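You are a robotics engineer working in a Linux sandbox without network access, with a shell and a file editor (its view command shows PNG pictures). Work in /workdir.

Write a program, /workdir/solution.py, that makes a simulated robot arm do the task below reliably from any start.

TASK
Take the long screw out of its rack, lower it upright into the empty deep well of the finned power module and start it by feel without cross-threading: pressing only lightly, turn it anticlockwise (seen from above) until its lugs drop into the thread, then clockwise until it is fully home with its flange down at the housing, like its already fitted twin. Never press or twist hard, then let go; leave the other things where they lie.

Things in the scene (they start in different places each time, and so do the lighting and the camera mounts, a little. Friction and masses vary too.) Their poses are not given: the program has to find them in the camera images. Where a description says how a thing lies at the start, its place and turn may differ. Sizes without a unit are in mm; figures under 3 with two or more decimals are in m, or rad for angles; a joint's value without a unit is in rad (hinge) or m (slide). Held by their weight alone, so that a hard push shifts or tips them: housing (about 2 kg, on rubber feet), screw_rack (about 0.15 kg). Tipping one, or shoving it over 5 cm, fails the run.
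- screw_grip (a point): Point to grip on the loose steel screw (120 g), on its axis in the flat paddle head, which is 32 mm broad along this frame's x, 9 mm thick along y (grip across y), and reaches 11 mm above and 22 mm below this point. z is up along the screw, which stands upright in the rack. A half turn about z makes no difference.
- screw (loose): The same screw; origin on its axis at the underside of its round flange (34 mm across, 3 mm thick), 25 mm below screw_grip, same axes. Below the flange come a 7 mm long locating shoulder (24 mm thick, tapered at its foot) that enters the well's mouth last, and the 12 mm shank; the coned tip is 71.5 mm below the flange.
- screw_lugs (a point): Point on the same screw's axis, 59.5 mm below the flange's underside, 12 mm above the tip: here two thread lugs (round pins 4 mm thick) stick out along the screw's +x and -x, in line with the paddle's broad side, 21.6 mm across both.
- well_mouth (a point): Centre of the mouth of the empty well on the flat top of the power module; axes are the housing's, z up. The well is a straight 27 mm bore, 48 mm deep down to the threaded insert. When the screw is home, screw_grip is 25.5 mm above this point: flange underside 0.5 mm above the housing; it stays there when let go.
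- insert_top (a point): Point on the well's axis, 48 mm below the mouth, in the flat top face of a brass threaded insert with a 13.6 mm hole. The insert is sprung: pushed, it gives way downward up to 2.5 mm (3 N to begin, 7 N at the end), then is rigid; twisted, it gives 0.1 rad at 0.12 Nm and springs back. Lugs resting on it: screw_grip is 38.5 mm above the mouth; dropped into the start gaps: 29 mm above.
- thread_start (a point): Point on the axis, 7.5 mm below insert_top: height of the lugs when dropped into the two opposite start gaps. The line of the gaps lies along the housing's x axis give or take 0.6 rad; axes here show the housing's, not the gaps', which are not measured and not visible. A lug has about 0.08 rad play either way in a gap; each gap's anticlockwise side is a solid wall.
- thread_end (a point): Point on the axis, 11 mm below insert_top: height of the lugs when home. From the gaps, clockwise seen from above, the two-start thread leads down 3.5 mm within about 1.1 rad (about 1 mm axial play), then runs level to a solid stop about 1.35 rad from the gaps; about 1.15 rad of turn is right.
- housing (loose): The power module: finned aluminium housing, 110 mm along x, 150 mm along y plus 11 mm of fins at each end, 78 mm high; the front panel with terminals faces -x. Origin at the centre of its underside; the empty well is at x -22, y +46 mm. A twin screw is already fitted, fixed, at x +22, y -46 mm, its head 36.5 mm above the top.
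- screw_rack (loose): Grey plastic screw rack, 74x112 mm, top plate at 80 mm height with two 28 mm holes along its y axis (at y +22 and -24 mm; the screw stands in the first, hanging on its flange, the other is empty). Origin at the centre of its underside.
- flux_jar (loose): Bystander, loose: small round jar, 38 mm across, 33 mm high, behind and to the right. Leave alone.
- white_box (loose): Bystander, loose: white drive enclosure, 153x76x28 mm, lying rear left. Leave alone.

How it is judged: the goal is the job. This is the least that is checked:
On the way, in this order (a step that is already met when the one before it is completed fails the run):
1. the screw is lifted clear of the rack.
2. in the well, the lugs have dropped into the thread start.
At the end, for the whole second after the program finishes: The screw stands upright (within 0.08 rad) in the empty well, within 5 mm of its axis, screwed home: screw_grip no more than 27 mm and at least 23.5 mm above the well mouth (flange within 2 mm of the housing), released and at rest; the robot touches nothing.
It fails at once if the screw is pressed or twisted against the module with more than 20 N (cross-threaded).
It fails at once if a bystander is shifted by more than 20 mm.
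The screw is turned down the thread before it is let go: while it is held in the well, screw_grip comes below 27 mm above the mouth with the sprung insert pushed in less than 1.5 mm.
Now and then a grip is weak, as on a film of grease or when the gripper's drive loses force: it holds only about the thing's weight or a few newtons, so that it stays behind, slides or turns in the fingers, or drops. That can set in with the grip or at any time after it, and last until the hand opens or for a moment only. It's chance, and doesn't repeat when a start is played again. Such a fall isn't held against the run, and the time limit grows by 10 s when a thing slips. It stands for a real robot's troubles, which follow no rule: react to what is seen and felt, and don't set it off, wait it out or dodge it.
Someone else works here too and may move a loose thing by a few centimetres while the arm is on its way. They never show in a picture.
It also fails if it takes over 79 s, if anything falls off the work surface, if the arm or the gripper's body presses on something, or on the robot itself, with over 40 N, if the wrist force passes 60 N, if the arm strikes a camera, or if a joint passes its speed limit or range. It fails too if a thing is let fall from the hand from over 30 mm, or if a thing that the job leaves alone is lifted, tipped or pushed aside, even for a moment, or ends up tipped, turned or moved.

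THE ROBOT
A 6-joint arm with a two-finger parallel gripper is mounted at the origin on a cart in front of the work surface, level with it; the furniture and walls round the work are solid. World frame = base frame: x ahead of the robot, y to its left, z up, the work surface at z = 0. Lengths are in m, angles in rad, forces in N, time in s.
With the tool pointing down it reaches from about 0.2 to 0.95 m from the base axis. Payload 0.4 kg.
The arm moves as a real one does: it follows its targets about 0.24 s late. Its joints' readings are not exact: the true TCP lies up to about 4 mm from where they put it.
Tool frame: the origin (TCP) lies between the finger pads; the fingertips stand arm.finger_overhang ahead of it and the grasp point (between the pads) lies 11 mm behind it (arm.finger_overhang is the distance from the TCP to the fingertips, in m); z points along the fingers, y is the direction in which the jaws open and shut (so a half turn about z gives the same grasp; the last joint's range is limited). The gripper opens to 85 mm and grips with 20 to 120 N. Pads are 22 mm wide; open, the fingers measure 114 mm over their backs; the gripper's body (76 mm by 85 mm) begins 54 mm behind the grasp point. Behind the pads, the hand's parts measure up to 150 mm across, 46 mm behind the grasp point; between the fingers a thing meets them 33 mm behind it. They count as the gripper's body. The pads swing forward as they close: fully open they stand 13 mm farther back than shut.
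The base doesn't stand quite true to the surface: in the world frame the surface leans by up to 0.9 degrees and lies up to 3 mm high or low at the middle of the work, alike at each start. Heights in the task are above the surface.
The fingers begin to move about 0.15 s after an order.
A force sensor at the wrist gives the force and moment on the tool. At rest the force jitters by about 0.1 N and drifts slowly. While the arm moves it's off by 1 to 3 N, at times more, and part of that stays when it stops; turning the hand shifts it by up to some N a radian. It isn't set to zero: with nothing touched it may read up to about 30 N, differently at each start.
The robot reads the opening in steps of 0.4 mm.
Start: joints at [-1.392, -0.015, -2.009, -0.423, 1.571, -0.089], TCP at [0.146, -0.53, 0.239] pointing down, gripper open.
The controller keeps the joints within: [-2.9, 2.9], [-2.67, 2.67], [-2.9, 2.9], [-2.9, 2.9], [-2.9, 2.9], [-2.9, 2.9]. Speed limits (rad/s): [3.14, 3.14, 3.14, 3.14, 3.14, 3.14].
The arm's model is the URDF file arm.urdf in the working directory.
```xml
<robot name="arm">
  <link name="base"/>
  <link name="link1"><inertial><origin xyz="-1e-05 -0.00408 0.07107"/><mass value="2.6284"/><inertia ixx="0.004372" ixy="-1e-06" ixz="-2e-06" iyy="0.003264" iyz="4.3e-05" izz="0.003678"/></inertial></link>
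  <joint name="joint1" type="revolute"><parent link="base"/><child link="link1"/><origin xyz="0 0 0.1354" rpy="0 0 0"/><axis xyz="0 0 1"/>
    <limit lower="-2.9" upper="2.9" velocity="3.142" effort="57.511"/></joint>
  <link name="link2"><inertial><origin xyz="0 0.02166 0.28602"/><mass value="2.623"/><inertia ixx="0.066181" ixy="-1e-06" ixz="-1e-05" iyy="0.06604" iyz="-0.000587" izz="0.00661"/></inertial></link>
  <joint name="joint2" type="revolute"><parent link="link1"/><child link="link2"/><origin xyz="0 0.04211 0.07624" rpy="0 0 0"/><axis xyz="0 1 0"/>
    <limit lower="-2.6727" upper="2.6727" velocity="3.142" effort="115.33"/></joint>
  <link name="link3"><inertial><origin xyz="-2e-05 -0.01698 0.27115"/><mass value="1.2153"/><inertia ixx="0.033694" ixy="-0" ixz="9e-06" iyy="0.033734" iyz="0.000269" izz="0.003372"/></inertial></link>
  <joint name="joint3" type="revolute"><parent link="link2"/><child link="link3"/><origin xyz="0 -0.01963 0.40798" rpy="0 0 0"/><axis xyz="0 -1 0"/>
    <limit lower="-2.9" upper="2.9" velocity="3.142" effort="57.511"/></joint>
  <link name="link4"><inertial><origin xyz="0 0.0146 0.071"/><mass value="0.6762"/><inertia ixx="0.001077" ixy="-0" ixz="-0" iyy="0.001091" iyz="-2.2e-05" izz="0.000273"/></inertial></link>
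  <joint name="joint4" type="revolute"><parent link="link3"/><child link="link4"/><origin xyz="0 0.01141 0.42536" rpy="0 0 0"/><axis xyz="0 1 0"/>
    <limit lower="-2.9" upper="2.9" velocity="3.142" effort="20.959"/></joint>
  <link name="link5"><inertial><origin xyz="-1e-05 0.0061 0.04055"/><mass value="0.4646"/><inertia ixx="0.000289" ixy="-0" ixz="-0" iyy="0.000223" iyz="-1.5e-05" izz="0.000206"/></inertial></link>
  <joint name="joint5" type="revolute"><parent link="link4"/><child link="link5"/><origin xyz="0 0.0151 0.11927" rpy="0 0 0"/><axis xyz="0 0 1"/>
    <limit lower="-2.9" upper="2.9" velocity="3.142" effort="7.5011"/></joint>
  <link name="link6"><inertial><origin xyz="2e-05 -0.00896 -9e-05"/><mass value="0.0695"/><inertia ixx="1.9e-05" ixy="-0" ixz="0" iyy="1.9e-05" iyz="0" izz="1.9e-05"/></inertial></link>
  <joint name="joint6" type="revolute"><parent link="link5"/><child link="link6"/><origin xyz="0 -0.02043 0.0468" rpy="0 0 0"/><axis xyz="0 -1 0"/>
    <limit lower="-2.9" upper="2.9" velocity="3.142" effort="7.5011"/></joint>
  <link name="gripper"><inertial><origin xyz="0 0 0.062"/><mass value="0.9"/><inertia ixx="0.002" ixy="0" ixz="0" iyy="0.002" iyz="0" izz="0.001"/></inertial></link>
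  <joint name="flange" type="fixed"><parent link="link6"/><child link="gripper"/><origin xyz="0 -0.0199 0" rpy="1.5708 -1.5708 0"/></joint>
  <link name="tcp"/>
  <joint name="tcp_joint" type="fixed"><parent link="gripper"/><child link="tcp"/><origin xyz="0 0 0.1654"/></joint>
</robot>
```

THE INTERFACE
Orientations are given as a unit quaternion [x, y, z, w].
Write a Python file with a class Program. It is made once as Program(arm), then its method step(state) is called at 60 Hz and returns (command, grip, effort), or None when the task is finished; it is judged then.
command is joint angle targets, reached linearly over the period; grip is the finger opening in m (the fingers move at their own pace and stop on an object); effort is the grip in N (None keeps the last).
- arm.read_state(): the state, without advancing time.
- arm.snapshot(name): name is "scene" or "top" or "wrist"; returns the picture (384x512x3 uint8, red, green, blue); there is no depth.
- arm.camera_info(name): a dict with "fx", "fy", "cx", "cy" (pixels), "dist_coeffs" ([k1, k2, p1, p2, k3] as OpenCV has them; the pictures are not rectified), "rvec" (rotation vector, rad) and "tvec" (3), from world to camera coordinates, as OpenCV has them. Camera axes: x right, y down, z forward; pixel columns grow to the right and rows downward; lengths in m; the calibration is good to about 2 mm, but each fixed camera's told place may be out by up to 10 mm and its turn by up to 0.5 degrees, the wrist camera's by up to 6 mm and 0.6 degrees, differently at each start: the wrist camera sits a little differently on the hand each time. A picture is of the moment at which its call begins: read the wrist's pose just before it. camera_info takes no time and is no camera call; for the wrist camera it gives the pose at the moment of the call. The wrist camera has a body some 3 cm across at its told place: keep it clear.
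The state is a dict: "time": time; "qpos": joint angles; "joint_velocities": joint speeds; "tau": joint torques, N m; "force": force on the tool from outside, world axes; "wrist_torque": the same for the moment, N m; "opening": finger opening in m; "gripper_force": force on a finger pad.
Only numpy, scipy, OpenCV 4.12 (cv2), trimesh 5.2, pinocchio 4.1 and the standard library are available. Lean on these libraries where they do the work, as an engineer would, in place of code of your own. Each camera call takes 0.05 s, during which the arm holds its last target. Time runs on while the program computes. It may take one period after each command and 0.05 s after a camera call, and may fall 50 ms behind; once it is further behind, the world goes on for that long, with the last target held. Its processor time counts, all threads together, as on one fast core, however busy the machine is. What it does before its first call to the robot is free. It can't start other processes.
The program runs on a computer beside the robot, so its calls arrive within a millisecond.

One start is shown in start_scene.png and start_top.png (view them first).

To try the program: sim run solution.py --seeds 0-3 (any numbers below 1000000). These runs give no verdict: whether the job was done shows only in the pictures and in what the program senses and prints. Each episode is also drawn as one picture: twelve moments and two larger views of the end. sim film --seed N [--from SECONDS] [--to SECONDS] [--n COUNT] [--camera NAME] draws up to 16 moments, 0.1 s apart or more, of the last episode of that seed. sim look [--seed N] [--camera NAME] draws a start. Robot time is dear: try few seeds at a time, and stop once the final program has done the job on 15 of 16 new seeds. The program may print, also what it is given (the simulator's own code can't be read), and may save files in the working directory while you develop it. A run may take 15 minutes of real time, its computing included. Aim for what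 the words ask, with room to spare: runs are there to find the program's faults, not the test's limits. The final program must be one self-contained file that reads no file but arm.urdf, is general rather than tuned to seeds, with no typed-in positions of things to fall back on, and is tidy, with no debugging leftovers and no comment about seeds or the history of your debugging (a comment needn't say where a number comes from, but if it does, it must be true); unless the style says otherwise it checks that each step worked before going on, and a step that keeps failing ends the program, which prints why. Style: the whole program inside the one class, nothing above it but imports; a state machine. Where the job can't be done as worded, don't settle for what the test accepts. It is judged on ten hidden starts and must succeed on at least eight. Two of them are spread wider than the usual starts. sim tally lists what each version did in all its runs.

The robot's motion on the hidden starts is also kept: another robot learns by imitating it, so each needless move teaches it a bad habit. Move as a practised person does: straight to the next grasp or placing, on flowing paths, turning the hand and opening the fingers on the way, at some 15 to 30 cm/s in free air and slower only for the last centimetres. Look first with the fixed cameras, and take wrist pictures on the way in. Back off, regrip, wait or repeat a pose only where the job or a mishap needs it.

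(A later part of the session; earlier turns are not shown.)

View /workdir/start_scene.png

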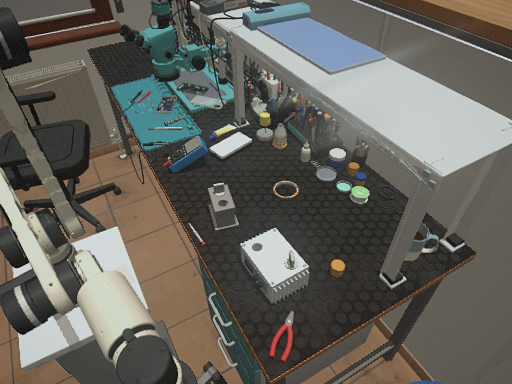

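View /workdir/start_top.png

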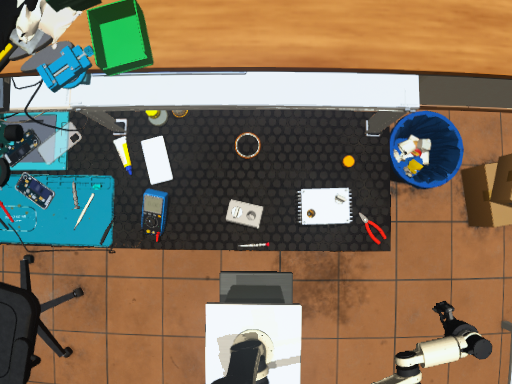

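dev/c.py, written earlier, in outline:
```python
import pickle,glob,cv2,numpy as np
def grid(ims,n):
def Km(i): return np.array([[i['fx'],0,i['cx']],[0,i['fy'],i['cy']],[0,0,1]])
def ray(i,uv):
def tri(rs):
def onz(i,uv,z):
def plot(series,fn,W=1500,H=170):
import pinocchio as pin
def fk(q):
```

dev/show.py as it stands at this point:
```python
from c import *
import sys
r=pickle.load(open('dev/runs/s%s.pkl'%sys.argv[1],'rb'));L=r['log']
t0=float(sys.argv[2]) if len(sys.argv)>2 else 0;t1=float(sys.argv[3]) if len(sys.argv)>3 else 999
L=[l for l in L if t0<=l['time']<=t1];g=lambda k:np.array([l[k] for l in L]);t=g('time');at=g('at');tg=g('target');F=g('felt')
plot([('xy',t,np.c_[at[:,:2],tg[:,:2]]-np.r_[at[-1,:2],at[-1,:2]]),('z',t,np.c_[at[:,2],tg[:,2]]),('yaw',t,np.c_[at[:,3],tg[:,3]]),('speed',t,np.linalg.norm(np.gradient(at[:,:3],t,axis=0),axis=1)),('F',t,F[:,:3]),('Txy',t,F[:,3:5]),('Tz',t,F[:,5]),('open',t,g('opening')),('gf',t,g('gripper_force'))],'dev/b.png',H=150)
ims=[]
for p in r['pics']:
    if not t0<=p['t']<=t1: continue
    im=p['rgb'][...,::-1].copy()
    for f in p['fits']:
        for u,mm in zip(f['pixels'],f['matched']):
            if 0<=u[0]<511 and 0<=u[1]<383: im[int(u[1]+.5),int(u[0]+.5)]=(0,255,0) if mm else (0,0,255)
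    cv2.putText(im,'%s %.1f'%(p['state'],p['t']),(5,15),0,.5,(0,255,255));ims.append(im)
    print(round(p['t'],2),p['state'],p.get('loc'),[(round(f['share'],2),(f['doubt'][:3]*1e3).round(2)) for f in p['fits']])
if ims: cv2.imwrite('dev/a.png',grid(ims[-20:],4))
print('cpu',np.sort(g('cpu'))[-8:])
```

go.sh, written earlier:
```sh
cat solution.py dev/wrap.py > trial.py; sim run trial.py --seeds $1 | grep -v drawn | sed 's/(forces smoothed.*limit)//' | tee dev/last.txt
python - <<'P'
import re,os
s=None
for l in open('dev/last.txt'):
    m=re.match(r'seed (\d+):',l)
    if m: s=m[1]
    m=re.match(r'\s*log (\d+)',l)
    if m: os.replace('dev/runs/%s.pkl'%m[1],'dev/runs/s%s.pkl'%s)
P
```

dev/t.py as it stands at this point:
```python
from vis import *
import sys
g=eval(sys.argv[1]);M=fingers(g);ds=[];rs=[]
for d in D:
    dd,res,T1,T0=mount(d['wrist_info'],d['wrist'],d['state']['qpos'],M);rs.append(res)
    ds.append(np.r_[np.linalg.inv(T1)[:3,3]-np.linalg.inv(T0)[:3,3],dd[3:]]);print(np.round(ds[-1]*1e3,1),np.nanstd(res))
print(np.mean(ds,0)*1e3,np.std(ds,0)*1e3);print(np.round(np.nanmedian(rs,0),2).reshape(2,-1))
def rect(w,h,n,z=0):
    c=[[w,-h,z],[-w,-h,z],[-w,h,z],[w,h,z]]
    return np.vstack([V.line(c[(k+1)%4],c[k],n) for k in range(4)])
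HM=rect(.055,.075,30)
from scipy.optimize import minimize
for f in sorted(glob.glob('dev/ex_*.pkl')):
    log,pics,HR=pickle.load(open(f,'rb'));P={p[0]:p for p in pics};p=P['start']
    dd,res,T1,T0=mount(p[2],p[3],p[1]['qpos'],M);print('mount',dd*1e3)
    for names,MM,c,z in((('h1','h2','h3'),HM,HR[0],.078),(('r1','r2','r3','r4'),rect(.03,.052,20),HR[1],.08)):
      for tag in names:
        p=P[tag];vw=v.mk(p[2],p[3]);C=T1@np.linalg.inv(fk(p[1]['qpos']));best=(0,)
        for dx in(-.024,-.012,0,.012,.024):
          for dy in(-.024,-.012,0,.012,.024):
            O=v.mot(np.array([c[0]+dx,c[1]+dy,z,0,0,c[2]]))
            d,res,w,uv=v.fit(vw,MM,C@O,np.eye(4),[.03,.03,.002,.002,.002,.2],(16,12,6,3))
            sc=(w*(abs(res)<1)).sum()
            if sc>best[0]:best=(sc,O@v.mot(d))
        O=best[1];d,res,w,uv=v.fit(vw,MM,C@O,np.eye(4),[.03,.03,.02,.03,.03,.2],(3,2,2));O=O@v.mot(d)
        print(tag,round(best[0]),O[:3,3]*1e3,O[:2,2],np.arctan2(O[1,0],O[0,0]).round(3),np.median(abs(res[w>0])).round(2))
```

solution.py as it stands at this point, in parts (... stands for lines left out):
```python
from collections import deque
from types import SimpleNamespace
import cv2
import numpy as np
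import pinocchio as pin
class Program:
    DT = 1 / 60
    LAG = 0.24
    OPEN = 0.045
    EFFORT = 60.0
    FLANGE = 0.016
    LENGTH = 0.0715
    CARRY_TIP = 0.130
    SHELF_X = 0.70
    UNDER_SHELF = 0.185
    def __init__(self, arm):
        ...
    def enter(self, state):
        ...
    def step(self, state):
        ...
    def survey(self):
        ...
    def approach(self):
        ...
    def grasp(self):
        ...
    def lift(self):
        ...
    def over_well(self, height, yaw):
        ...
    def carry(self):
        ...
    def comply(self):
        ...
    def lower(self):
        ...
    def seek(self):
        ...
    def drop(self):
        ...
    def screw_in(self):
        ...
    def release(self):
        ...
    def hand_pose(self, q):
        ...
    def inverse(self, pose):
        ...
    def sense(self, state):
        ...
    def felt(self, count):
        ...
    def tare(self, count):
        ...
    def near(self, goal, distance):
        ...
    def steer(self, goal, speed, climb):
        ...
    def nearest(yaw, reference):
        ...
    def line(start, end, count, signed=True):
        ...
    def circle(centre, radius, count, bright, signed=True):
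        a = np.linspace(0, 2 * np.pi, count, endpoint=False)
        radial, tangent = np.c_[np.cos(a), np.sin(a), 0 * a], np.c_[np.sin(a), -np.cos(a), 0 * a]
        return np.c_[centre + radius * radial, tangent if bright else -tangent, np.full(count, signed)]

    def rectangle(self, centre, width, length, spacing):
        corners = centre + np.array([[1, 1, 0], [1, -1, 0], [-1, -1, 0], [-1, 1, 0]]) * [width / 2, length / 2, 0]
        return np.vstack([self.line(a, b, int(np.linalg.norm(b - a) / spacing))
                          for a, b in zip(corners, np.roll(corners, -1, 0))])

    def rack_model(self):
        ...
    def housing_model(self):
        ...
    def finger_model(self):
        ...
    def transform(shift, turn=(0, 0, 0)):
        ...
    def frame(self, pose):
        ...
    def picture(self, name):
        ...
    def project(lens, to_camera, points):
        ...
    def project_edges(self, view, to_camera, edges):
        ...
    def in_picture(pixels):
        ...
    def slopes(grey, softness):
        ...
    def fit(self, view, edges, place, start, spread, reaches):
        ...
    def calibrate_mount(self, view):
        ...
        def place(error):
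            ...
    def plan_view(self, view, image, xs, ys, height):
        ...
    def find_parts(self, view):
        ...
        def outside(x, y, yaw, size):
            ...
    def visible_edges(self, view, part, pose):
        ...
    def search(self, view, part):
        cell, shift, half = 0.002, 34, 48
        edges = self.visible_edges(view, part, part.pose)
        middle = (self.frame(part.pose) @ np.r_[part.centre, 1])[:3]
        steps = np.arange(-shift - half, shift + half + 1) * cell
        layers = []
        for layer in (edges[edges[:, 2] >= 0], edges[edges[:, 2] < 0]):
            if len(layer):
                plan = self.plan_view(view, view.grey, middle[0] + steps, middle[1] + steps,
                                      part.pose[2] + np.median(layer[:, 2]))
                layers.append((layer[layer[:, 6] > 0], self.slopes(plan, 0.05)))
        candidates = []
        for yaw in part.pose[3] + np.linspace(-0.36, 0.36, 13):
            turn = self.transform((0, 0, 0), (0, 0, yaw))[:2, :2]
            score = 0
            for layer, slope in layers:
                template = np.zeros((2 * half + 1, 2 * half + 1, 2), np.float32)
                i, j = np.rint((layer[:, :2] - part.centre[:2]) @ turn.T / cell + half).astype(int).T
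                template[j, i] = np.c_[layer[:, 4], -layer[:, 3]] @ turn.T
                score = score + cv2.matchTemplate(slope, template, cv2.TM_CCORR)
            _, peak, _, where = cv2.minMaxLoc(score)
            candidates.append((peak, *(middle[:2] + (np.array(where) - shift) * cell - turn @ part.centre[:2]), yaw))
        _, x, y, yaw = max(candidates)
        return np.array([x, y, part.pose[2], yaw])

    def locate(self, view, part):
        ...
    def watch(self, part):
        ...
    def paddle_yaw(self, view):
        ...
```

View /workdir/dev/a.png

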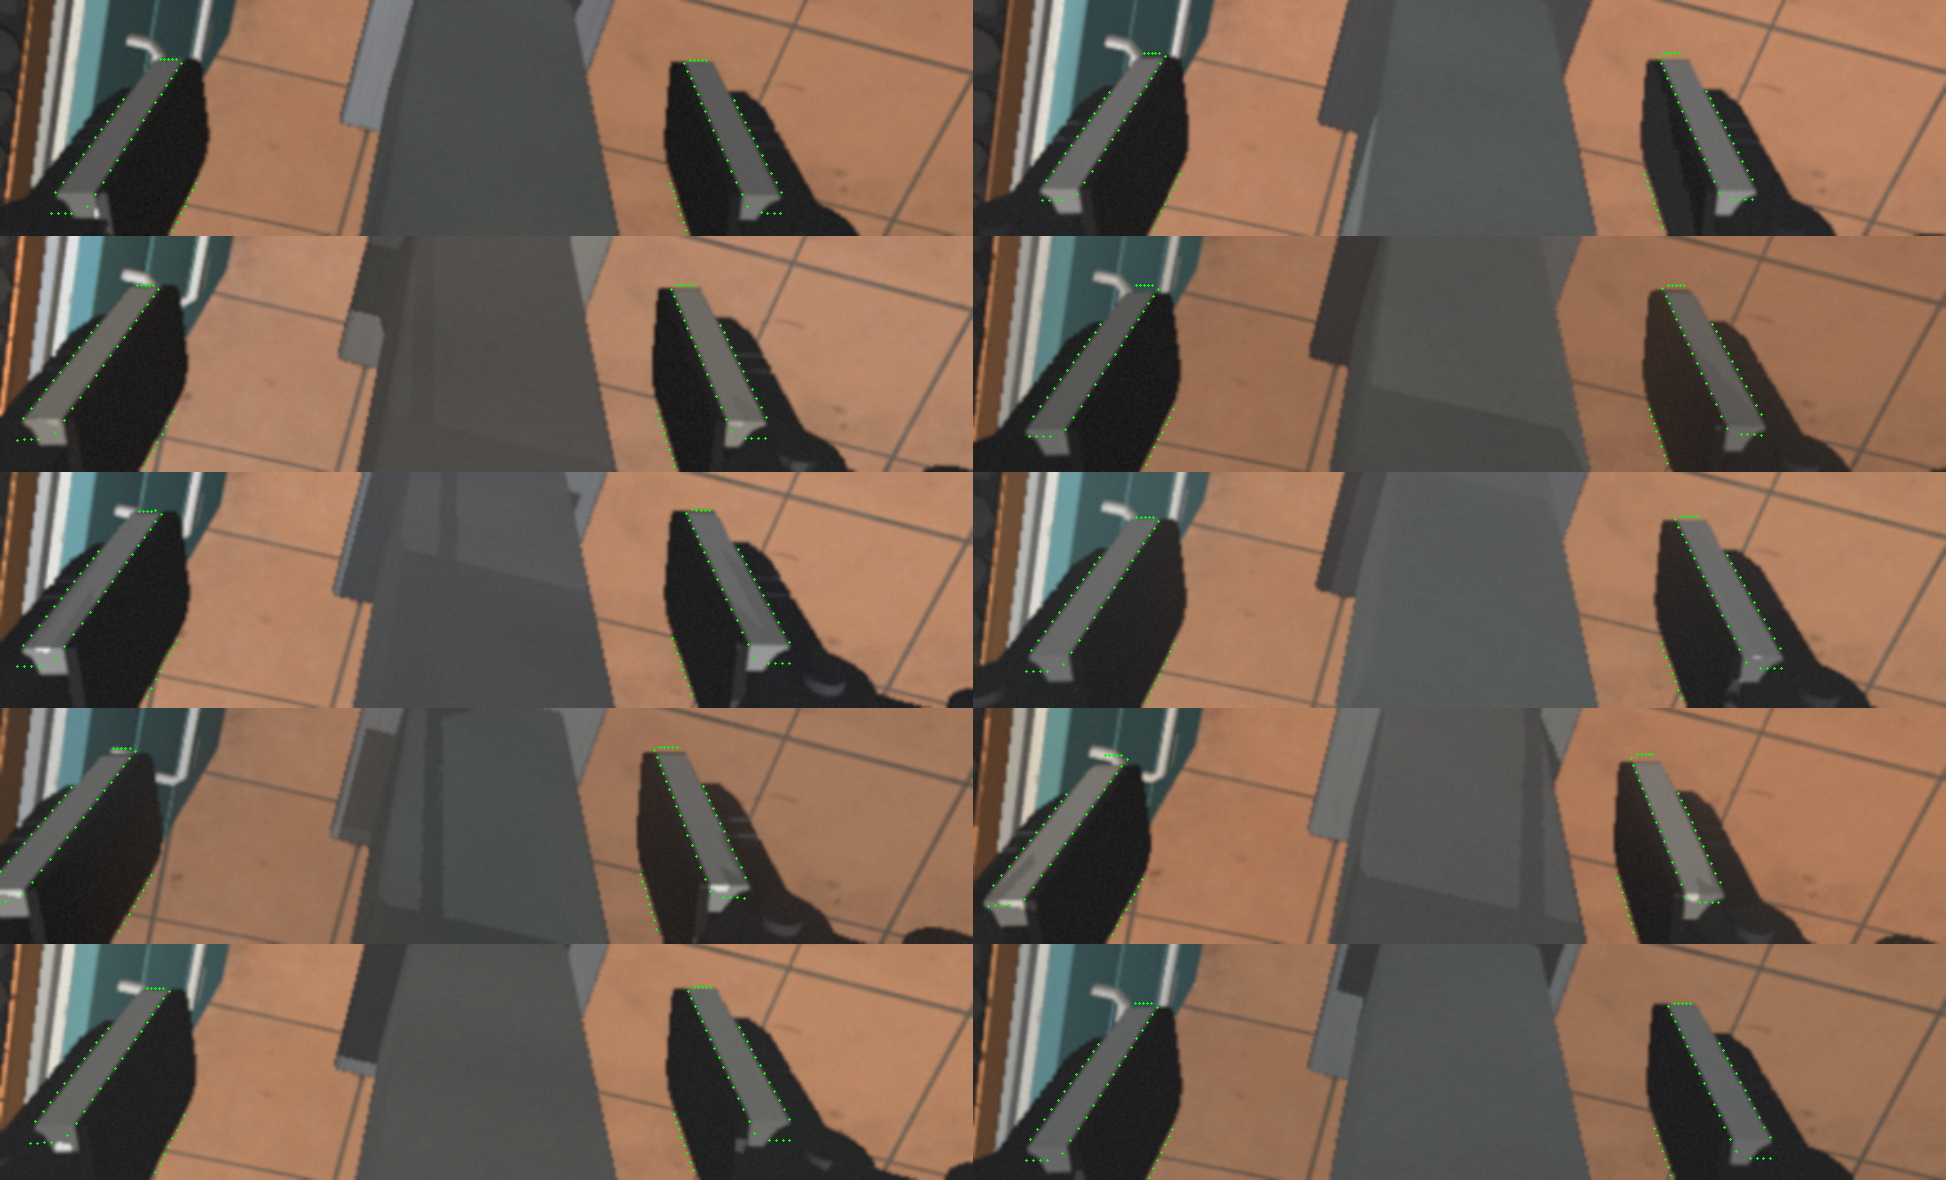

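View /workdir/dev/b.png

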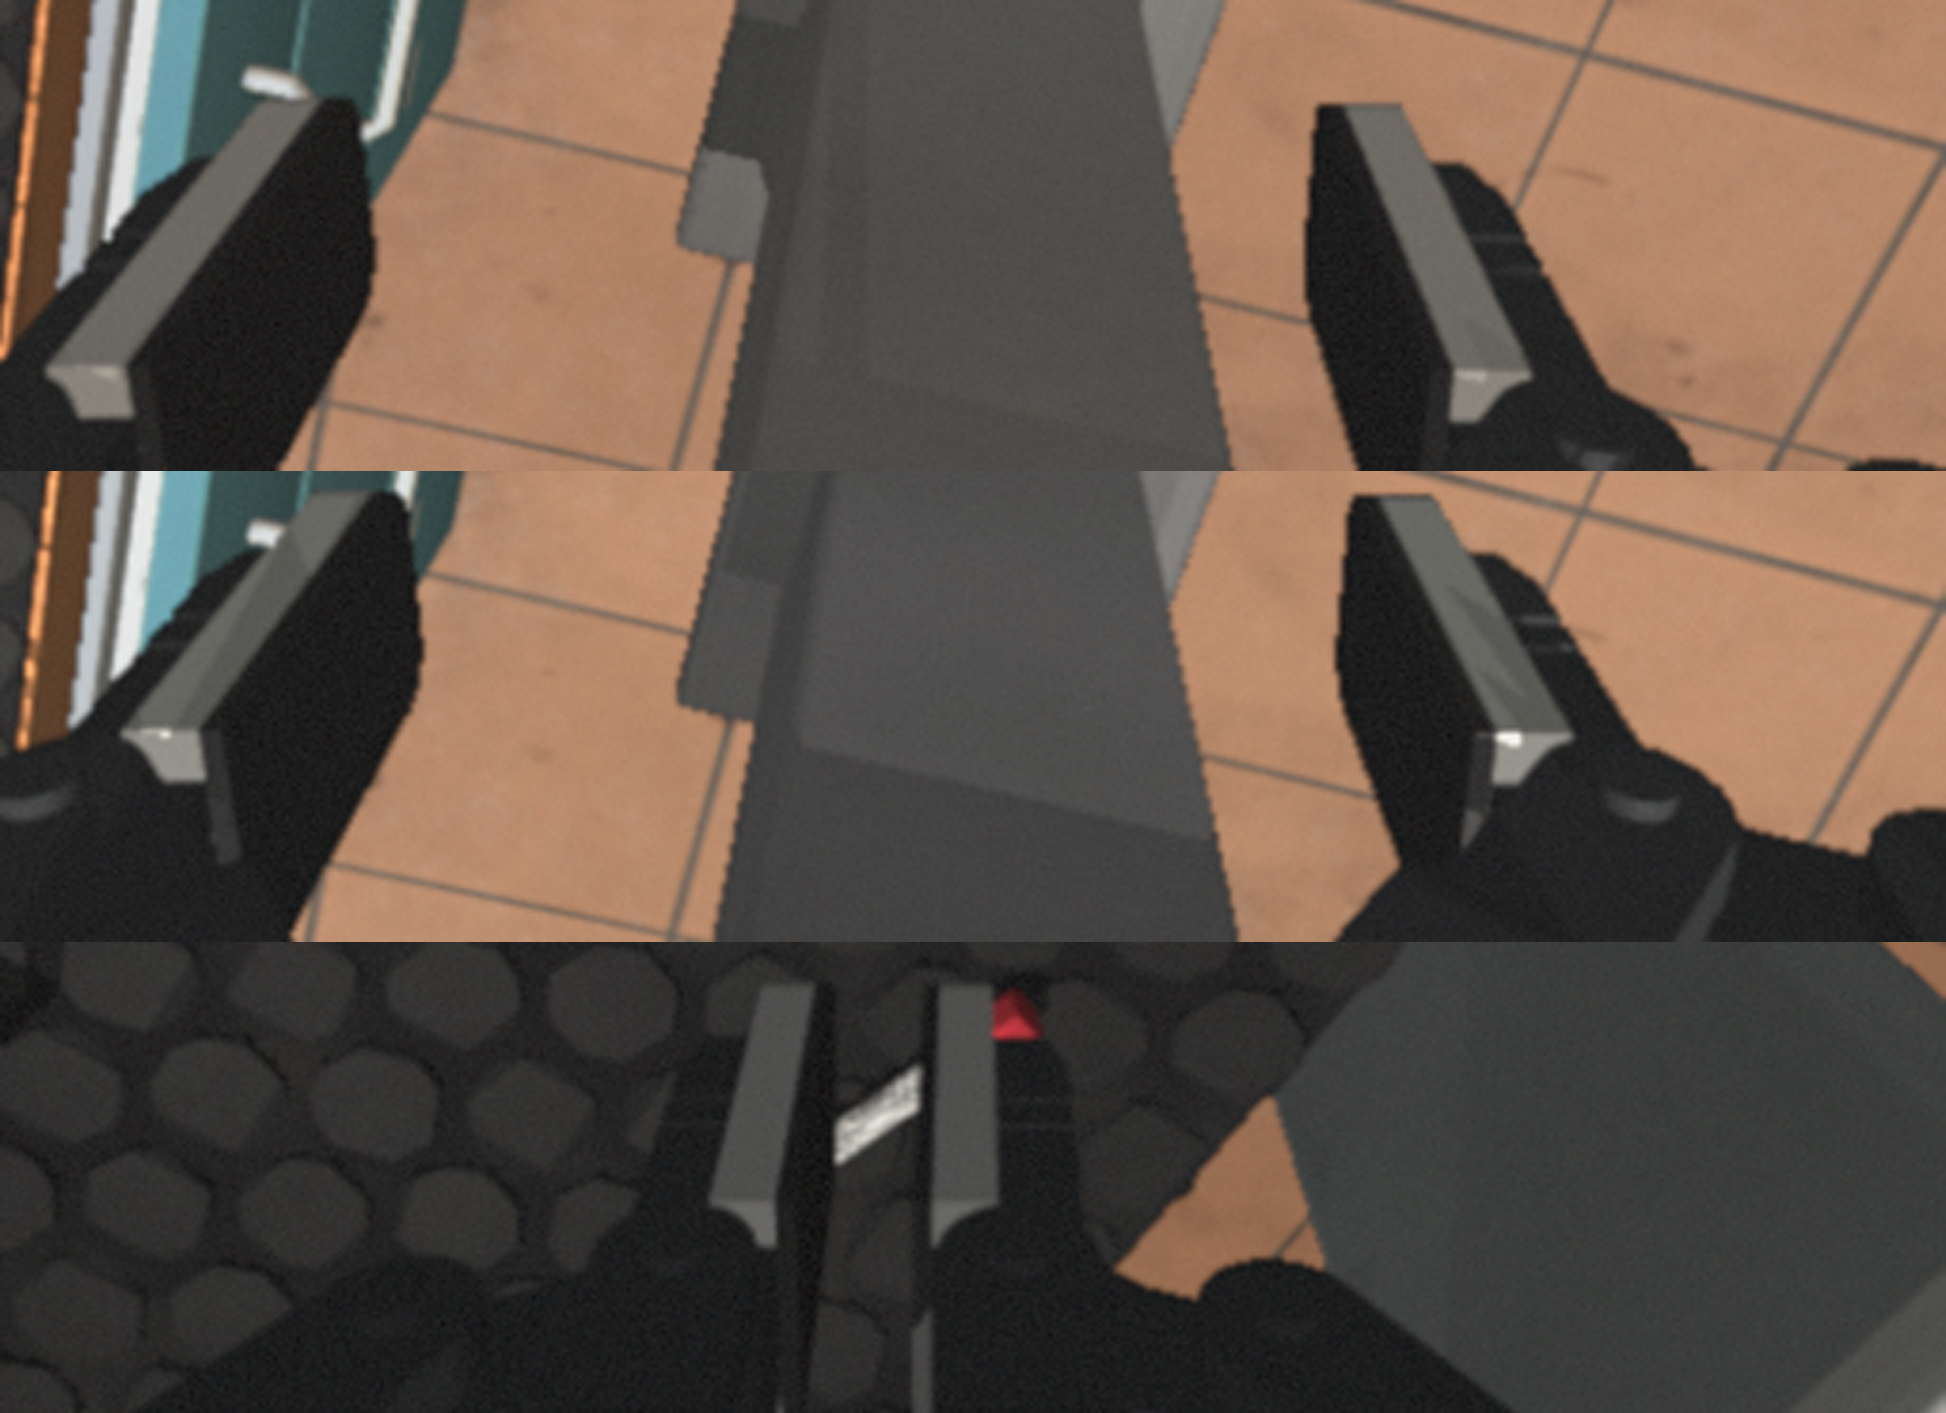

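```bash
cd /workdir; python - <<'E'
s=open('solution.py').read()
s=s.replace("[[1, 1, 0], [1, -1, 0], [-1, -1, 0], [-1, 1, 0]]","[[1, 1, 0], [-1, 1, 0], [-1, -1, 0], [1, -1, 0]]")
s=s.replace("np.c_[np.sin(a), -np.cos(a), 0 * a]","np.c_[-np.sin(a), np.cos(a), 0 * a]").replace("np.c_[layer[:, 4], -layer[:, 3]]","np.c_[-layer[:, 4], layer[:, 3]]")
open('solution.py','w').write(s)
s=open('dev/wrap.py').read()
s=s.replace(">75",">LIMIT")+"LIMIT=30\n"
open('dev/wrap.py','w').write(s)
E
cat > dev/off.py <<'E'
from c import *
import sys,time;sys.path.insert(0,'.')
from solution import Program
class Fake:
    def set(s,st,i,im): s.st,s.i,s.im=st,i,im
    def read_state(s): return s.st
    def camera_info(s,n): return s.i
    def snapshot(s,n): return s.im
def draw(v,f):
    im=v.rgb[...,::-1].copy()
    for u,mm in zip(f.pixels,f.matched):
        if 0<=u[0]<511 and 0<=u[1]<383: im[int(u[1]+.5),int(u[0]+.5)]=(0,255,0) if mm else (0,0,255)
    return im
class P(Program):
    def fit(s,*a,**k): s.f=super().fit(*a,**k); return s.f
E
cat > dev/t.py <<'E'
from off import *
ims=[]
for f in sorted(glob.glob('dev/ex_*.pkl')):
    log,pics,HR=pickle.load(open(f,'rb'));Q={p[0]:p[1:] for p in pics};a=Fake();a.set(*Q['start']);s=P(a)
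    t=time.time();s.calibrate_mount(s.picture('wrist'));t1=time.time();a.set(*Q['top']);s.find_parts(s.picture('top'));print(t1-t,time.time()-t1,s.rack.pose,s.housing.pose)
    for tag in('r1','rm','r2','r3','r4','hm','h1','h2','h3'):
        a.set(*Q[tag]);v=s.picture('wrist');p=s.rack if tag[0]=='r' else s.housing;t=time.time();ok=s.locate(v,p);t=time.time()-t
        y=None
        if tag[0]=='r': s.paddle_votes*=0;y=s.paddle_yaw(v);y=(round(y,2),s.paddle_votes.max().round(2))
        print(tag,ok,p.pose,round(s.f.share,2),s.f.doubt[:3]*1e3,round(t,3),y)
        if tag in('r1','r3','r4','h1'): ims.append(draw(v,s.f))
cv2.imwrite('dev/a.png',grid(ims,4))
E
python dev/t.py
```

```text
0.02121281623840332 0.11590814590454102 [0.512 0.214 0.08  0.   ] [ 0.5427 -0.1419  0.078  -0.2618]
r1 True [0.5089 0.2165 0.0792 0.0912] 0.86 [0.21   0.1403 0.5703] 0.055 (np.float64(0.61), np.float64(0.35))
rm True [0.5089 0.2164 0.079  0.0908] 0.8 [0.2082 0.1365 0.5154] 0.054 (np.float64(0.61), np.float64(0.34))
r2 True [0.5088 0.2164 0.0787 0.091 ] 0.82 [0.1829 0.1284 0.4037] 0.053 (np.float64(0.7), np.float64(0.35))
r3 True [0.5088 0.2163 0.0785 0.0909] 0.81 [0.1658 0.1191 0.3158] 0.054 (np.float64(0.7), np.float64(0.31))
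r4 True [0.509  0.2164 0.0788 0.0901] 0.74 [0.1987 0.201  0.4582] 0.054 (np.float64(0.7), np.float64(0.4))
hm False [ 0.5427 -0.1419  0.078  -0.2618] 0.23 [0.6872 1.1104 3.3067] 0.028 None
h1 True [ 0.5407 -0.1501  0.0795 -0.2891] 0.94 [0.1077 0.1394 0.2872] 0.028 None
h2 True [ 0.5406 -0.1501  0.0791 -0.2893] 0.85 [0.0962 0.1441 0.2456] 0.029 None
h3 True [ 0.5405 -0.1503  0.0793 -0.2895] 0.67 [0.1045 0.1363 0.3521] 0.028 None
0.017834901809692383 0.10689401626586914 [ 0.4389 -0.0782  0.08   -0.1309] [0.4108 0.1427 0.078  0.2618]
r1 True [ 0.4457 -0.09    0.0811 -0.1239] 0.9 [0.2018 0.1493 0.5807] 0.054 (np.float64(2.71), np.float64(0.55))
rm True [ 0.4458 -0.0901  0.0811 -0.1243] 0.9 [0.1903 0.1408 0.5076] 0.053 (np.float64(2.71), np.float64(0.48))
r2 True [ 0.4457 -0.0902  0.0808 -0.1245] 0.85 [0.1706 0.1263 0.4067] 0.054 (np.float64(2.71), np.float64(0.5))
r3 True [ 0.4458 -0.0902  0.0807 -0.1246] 0.84 [0.1483 0.1178 0.3136] 0.054 (np.float64(2.79), np.float64(0.41))
r4 True [ 0.4459 -0.0902  0.0808 -0.1248] 0.87 [0.1491 0.1166 0.3563] 0.053 (np.float64(2.79), np.float64(0.55))
hm True [0.4151 0.1349 0.0784 0.2759] 0.7 [0.2338 0.224  0.3533] 0.027 None
h1 True [0.4154 0.1356 0.0781 0.2745] 0.9 [0.1116 0.1497 0.3049] 0.028 None
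h2 True [0.4153 0.1355 0.0778 0.2747] 0.87 [0.1028 0.157  0.2503] 0.027 None
h3 True [0.4149 0.1353 0.0781 0.2753] 0.78 [0.1073 0.146  0.3908] 0.028 None
0.017156124114990234 0.1050729751586914 [ 0.416 -0.07   0.08   0.   ] [0.55  0.158 0.078 0.   ]
r1 True [ 0.4201 -0.0631  0.0809 -0.0249] 0.89 [0.2681 0.1566 0.6493] 0.052 (np.float64(2.97), np.float64(0.31))
rm True [ 0.42   -0.063   0.0806 -0.0249] 0.9 [0.2523 0.1524 0.5695] 0.053 (np.float64(2.97), np.float64(0.35))
r2 True [ 0.42   -0.0631  0.0802 -0.0254] 0.84 [0.2078 0.1383 0.4296] 0.053 (np.float64(2.97), np.float64(0.39))
r3 True [ 0.42   -0.063   0.0798 -0.0238] 0.79 [0.1823 0.1282 0.335 ] 0.053 (np.float64(2.97), np.float64(0.42))
r4 True [ 0.4202 -0.0631  0.0804 -0.0241] 0.75 [0.2002 0.1806 0.4433] 0.053 (np.float64(2.97), np.float64(0.34))
hm False [0.55  0.158 0.078 0.   ] 1.04 [0.424  1.7939 3.9354] 0.028 None
h1 True [0.5348 0.1895 0.0772 0.0489] 0.86 [0.1153 0.1243 0.2617] 0.029 None
h2 True [0.5347 0.1894 0.077  0.0488] 0.84 [0.0972 0.1087 0.2065] 0.029 None
h3 True [0.5347 0.1892 0.0771 0.0487] 0.72 [0.0988 0.1024 0.3008] 0.028 None
0.017146587371826172 0.10518717765808105 [ 0.6177  0.1893  0.08   -0.2618] [ 0.4587 -0.1019  0.078  -0.2618]
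r1 True [ 0.6126  0.1871  0.0799 -0.2396] 0.8 [0.1496 0.1359 0.5846] 0.028 (np.float64(2.88), np.float64(0.35))
rm True [ 0.613   0.1872  0.0796 -0.2374] 0.89 [0.1391 0.1401 0.5266] 0.053 (np.float64(2.79), np.float64(0.43))
r2 True [ 0.6126  0.1874  0.0792 -0.2393] 0.84 [0.1954 0.131  0.4201] 0.052 (np.float64(2.79), np.float64(0.53))
r3 True [ 0.6125  0.1873  0.079  -0.2397] 0.77 [0.1795 0.1238 0.3492] 0.051 (np.float64(2.79), np.float64(0.51))
r4 True [ 0.6126  0.1873  0.0792 -0.2404] 0.77 [0.1665 0.1205 0.3649] 0.053 (np.float64(2.79), np.float64(0.57))
hm False [ 0.4587 -0.1019  0.078  -0.2618] 0.25 [0.5619 0.431  1.4288] 0.028 None
h1 True [ 0.4674 -0.114   0.0792 -0.2452] 0.92 [0.1064 0.1523 0.3037] 0.029 None
h2 True [ 0.4673 -0.1139  0.079  -0.245 ] 0.92 [0.0966 0.1536 0.2433] 0.027 None
h3 True [ 0.4674 -0.1138  0.0789 -0.2445] 0.77 [0.1026 0.1324 0.3228] 0.028 None
```

```bash
cd /workdir; bash go.sh 0-1; python dev/show.py 0
```

```text
seed 0: ran (24.06 s, 0.11 s of it while the program computed)
  peaks : {'wrist_N': 2.12, 'joint_speed': 0.3}
  printed:
    touch -0.0013622458004510507
    gap -0.7150002900731928
    depth -0.009066688522041455
    home -0.01233469326027456
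    survey@0.0 approach@0.1 grasp@5.0 lift@5.7 carry@6.4 lower@8.8 seek@14.3 drop@15.1 screw_in@17.5 release@21.4
    log 55922
seed 1: ran (24.96 s, 0.11 s of it while the program computed)
  peaks : {'wrist_N': 2.77, 'joint_speed': 0.34}
  printed:
    touch -0.0006251963571183156
    gap 0.13694062848620953
    depth -0.00939649016361771
    home -0.012396986820351591
    survey@0.0 approach@0.1 grasp@3.8 lift@4.6 carry@5.2 lower@7.2 seek@12.3 drop@16.0 screw_in@18.4 release@22.2
    log 51730
2 run
0.0 survey None []
0.0 survey None [(np.float64(1.02), array([0.74, 0.96, 0.54]))]
2.99 approach ('rack', True, array([0.5091, 0.2154, 0.08  , 0.0923])) [(np.float64(0.99), array([0.22, 0.32, 0.91]))]
3.29 approach ('rack', True, array([0.5089, 0.216 , 0.0794, 0.0913])) [(np.float64(0.92), array([0.15, 0.17, 0.53]))]
3.61 approach ('rack', True, array([0.5089, 0.2163, 0.0792, 0.0916])) [(np.float64(0.95), array([0.17, 0.13, 0.51]))]
3.91 approach ('rack', True, array([0.5088, 0.2163, 0.0788, 0.0909])) [(np.float64(0.72), array([0.2 , 0.21, 0.52]))]
4.21 approach ('rack', True, array([0.5087, 0.2163, 0.0783, 0.0907])) [(np.float64(0.79), array([0.17, 0.15, 0.36]))]
5.74 grasp None []
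8.07 carry ('housing', True, array([ 0.5406, -0.1499,  0.0797, -0.2891])) [(np.float64(0.79), array([0.15, 0.23, 0.64]))]
8.38 carry ('housing', True, array([ 0.5407, -0.15  ,  0.0796, -0.2892])) [(np.float64(0.86), array([0.11, 0.17, 0.34]))]
8.68 carry ('housing', True, array([ 0.5407, -0.1501,  0.0796, -0.2893])) [(np.float64(0.84), array([0.11, 0.15, 0.3 ]))]
10.01 lower None []
15.14 seek None []
21.38 screw_in None []
22.71 release None []
cpu [0.0339 0.0362 0.0618 0.0633 0.0642 0.067  0.0675 0.1076]
```

View /workdir/dev/a.png

```bash
cd /workdir; cp dev/a.png dev/a0.png; python dev/show.py 0 8 >/dev/null; cp dev/b.png dev/b0.png; python dev/show.py 1 7 | tail -8; python -c "
import cv2,numpy as np;cv2.imwrite('dev/b.png',np.hstack([cv2.imread('dev/b0.png')[:,500:],cv2.imread('dev/b.png')[:,400:]]));cv2.imwrite('dev/b1.png',cv2.imread('dev/b0.png'))"; cp dev/a0.png dev/a.png
```

View /workdir/dev/b0.png

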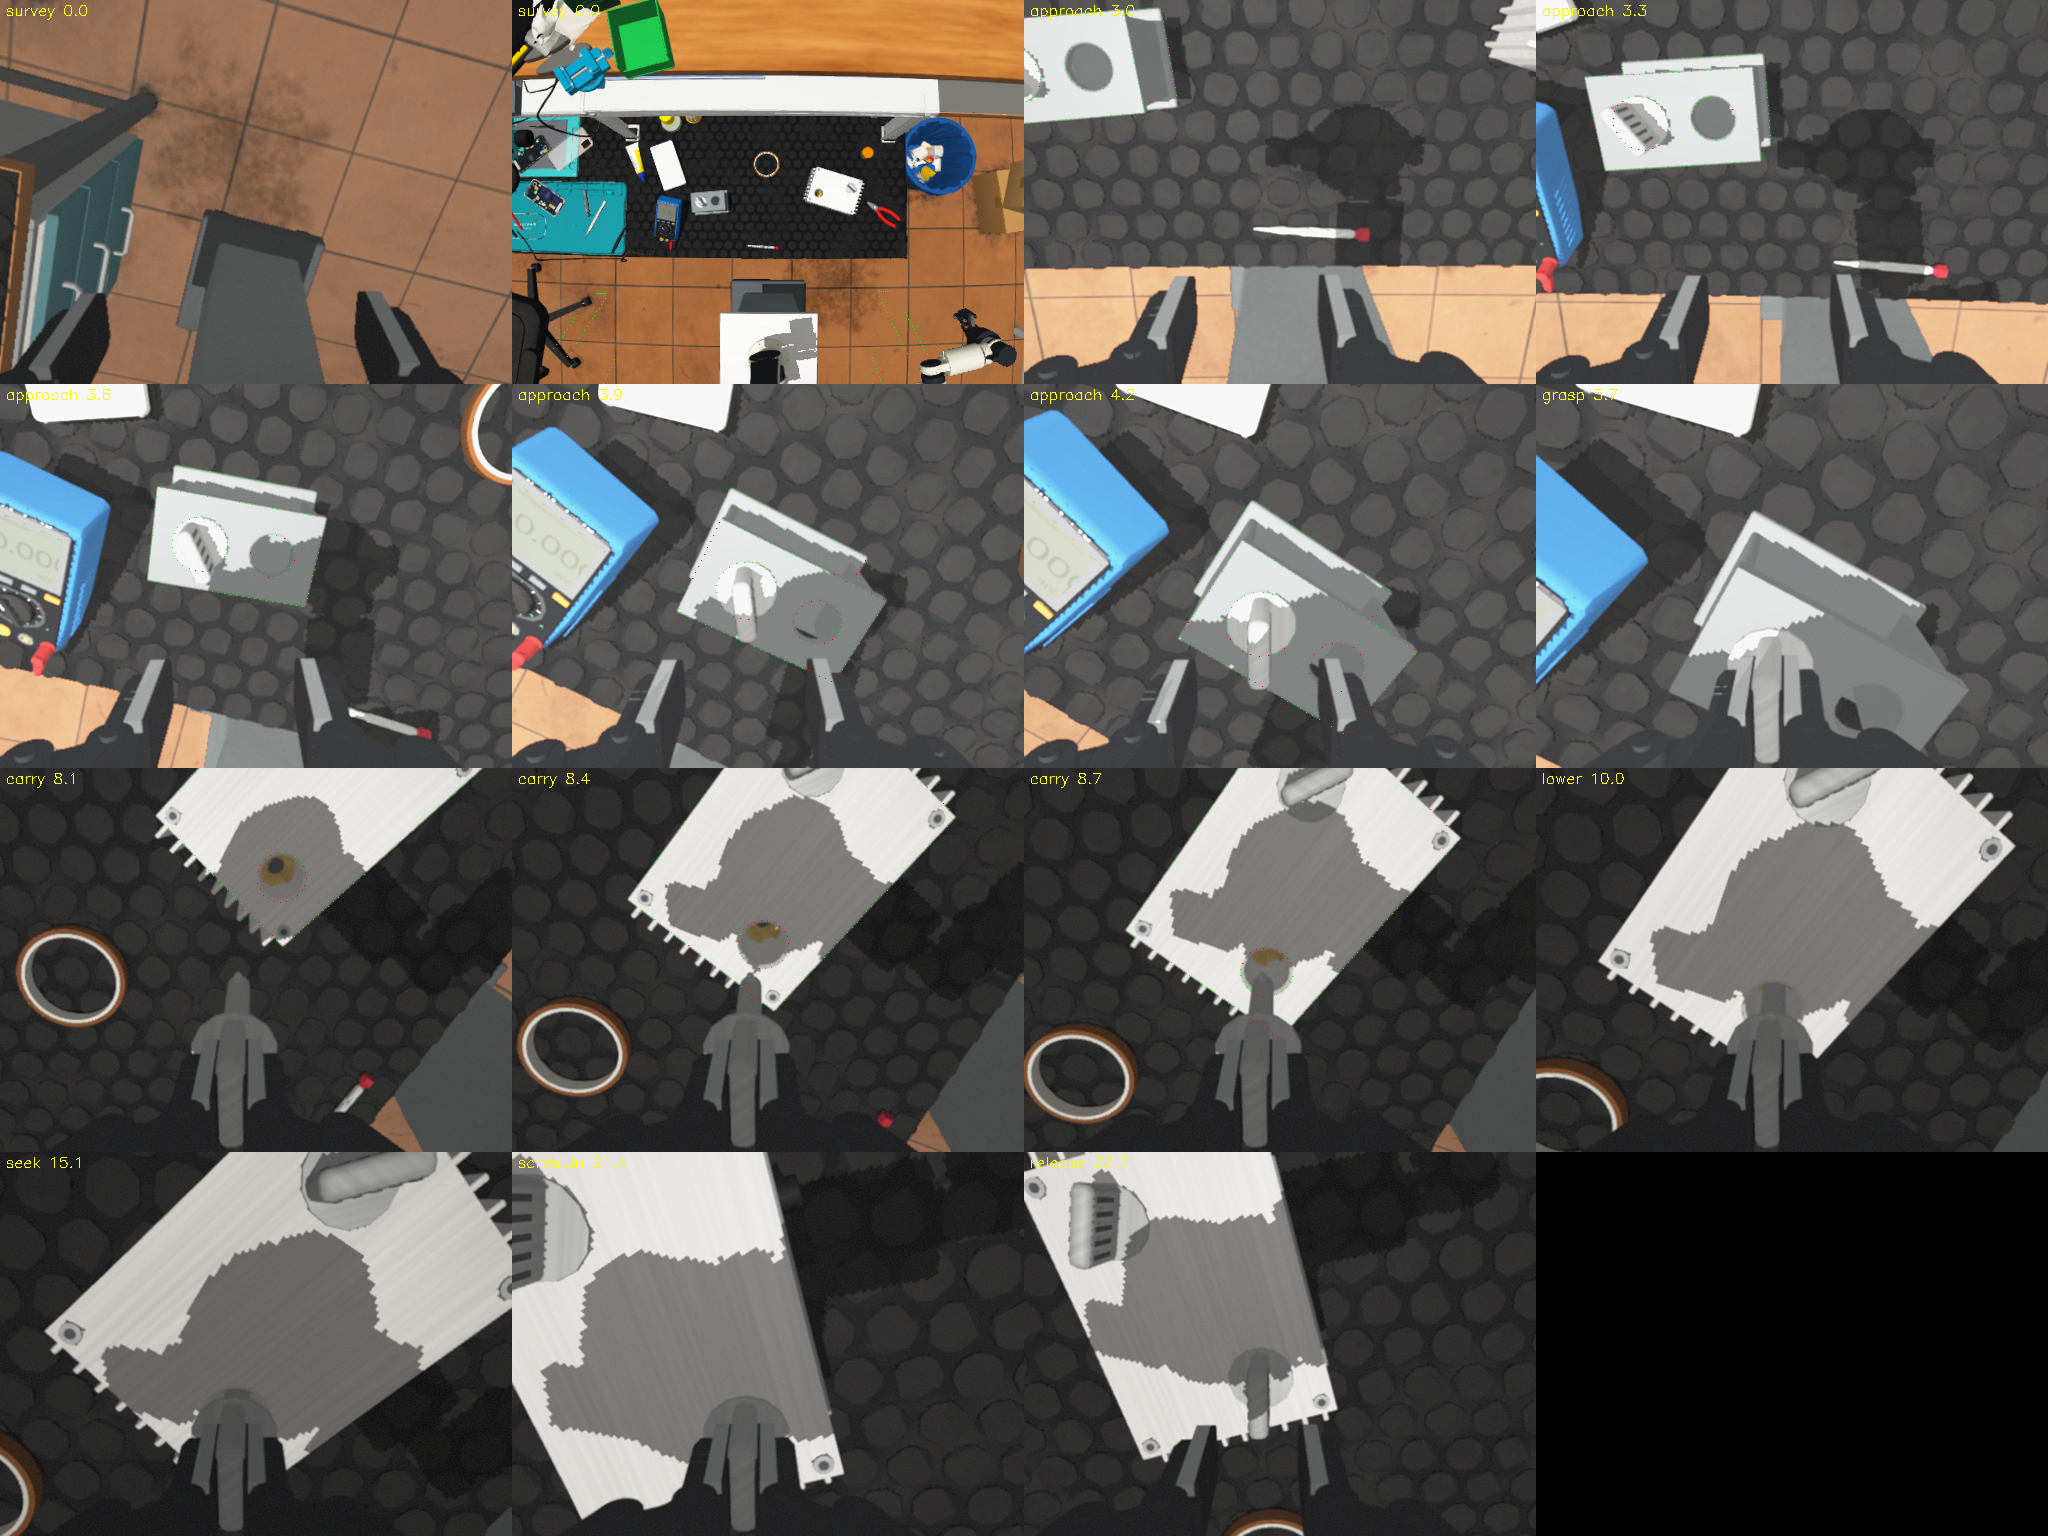

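```text
7.03 carry ('housing', True, array([0.4154, 0.1356, 0.0781, 0.275 ])) [(np.float64(0.87), array([0.11, 0.15, 0.3 ]))]
8.34 lower None []
16.01 seek None []
22.24 screw_in None []
23.61 release None []
cpu [0.0008 0.0009 0.0009 0.001  0.0023 0.0026 0.0027 0.0327]
```

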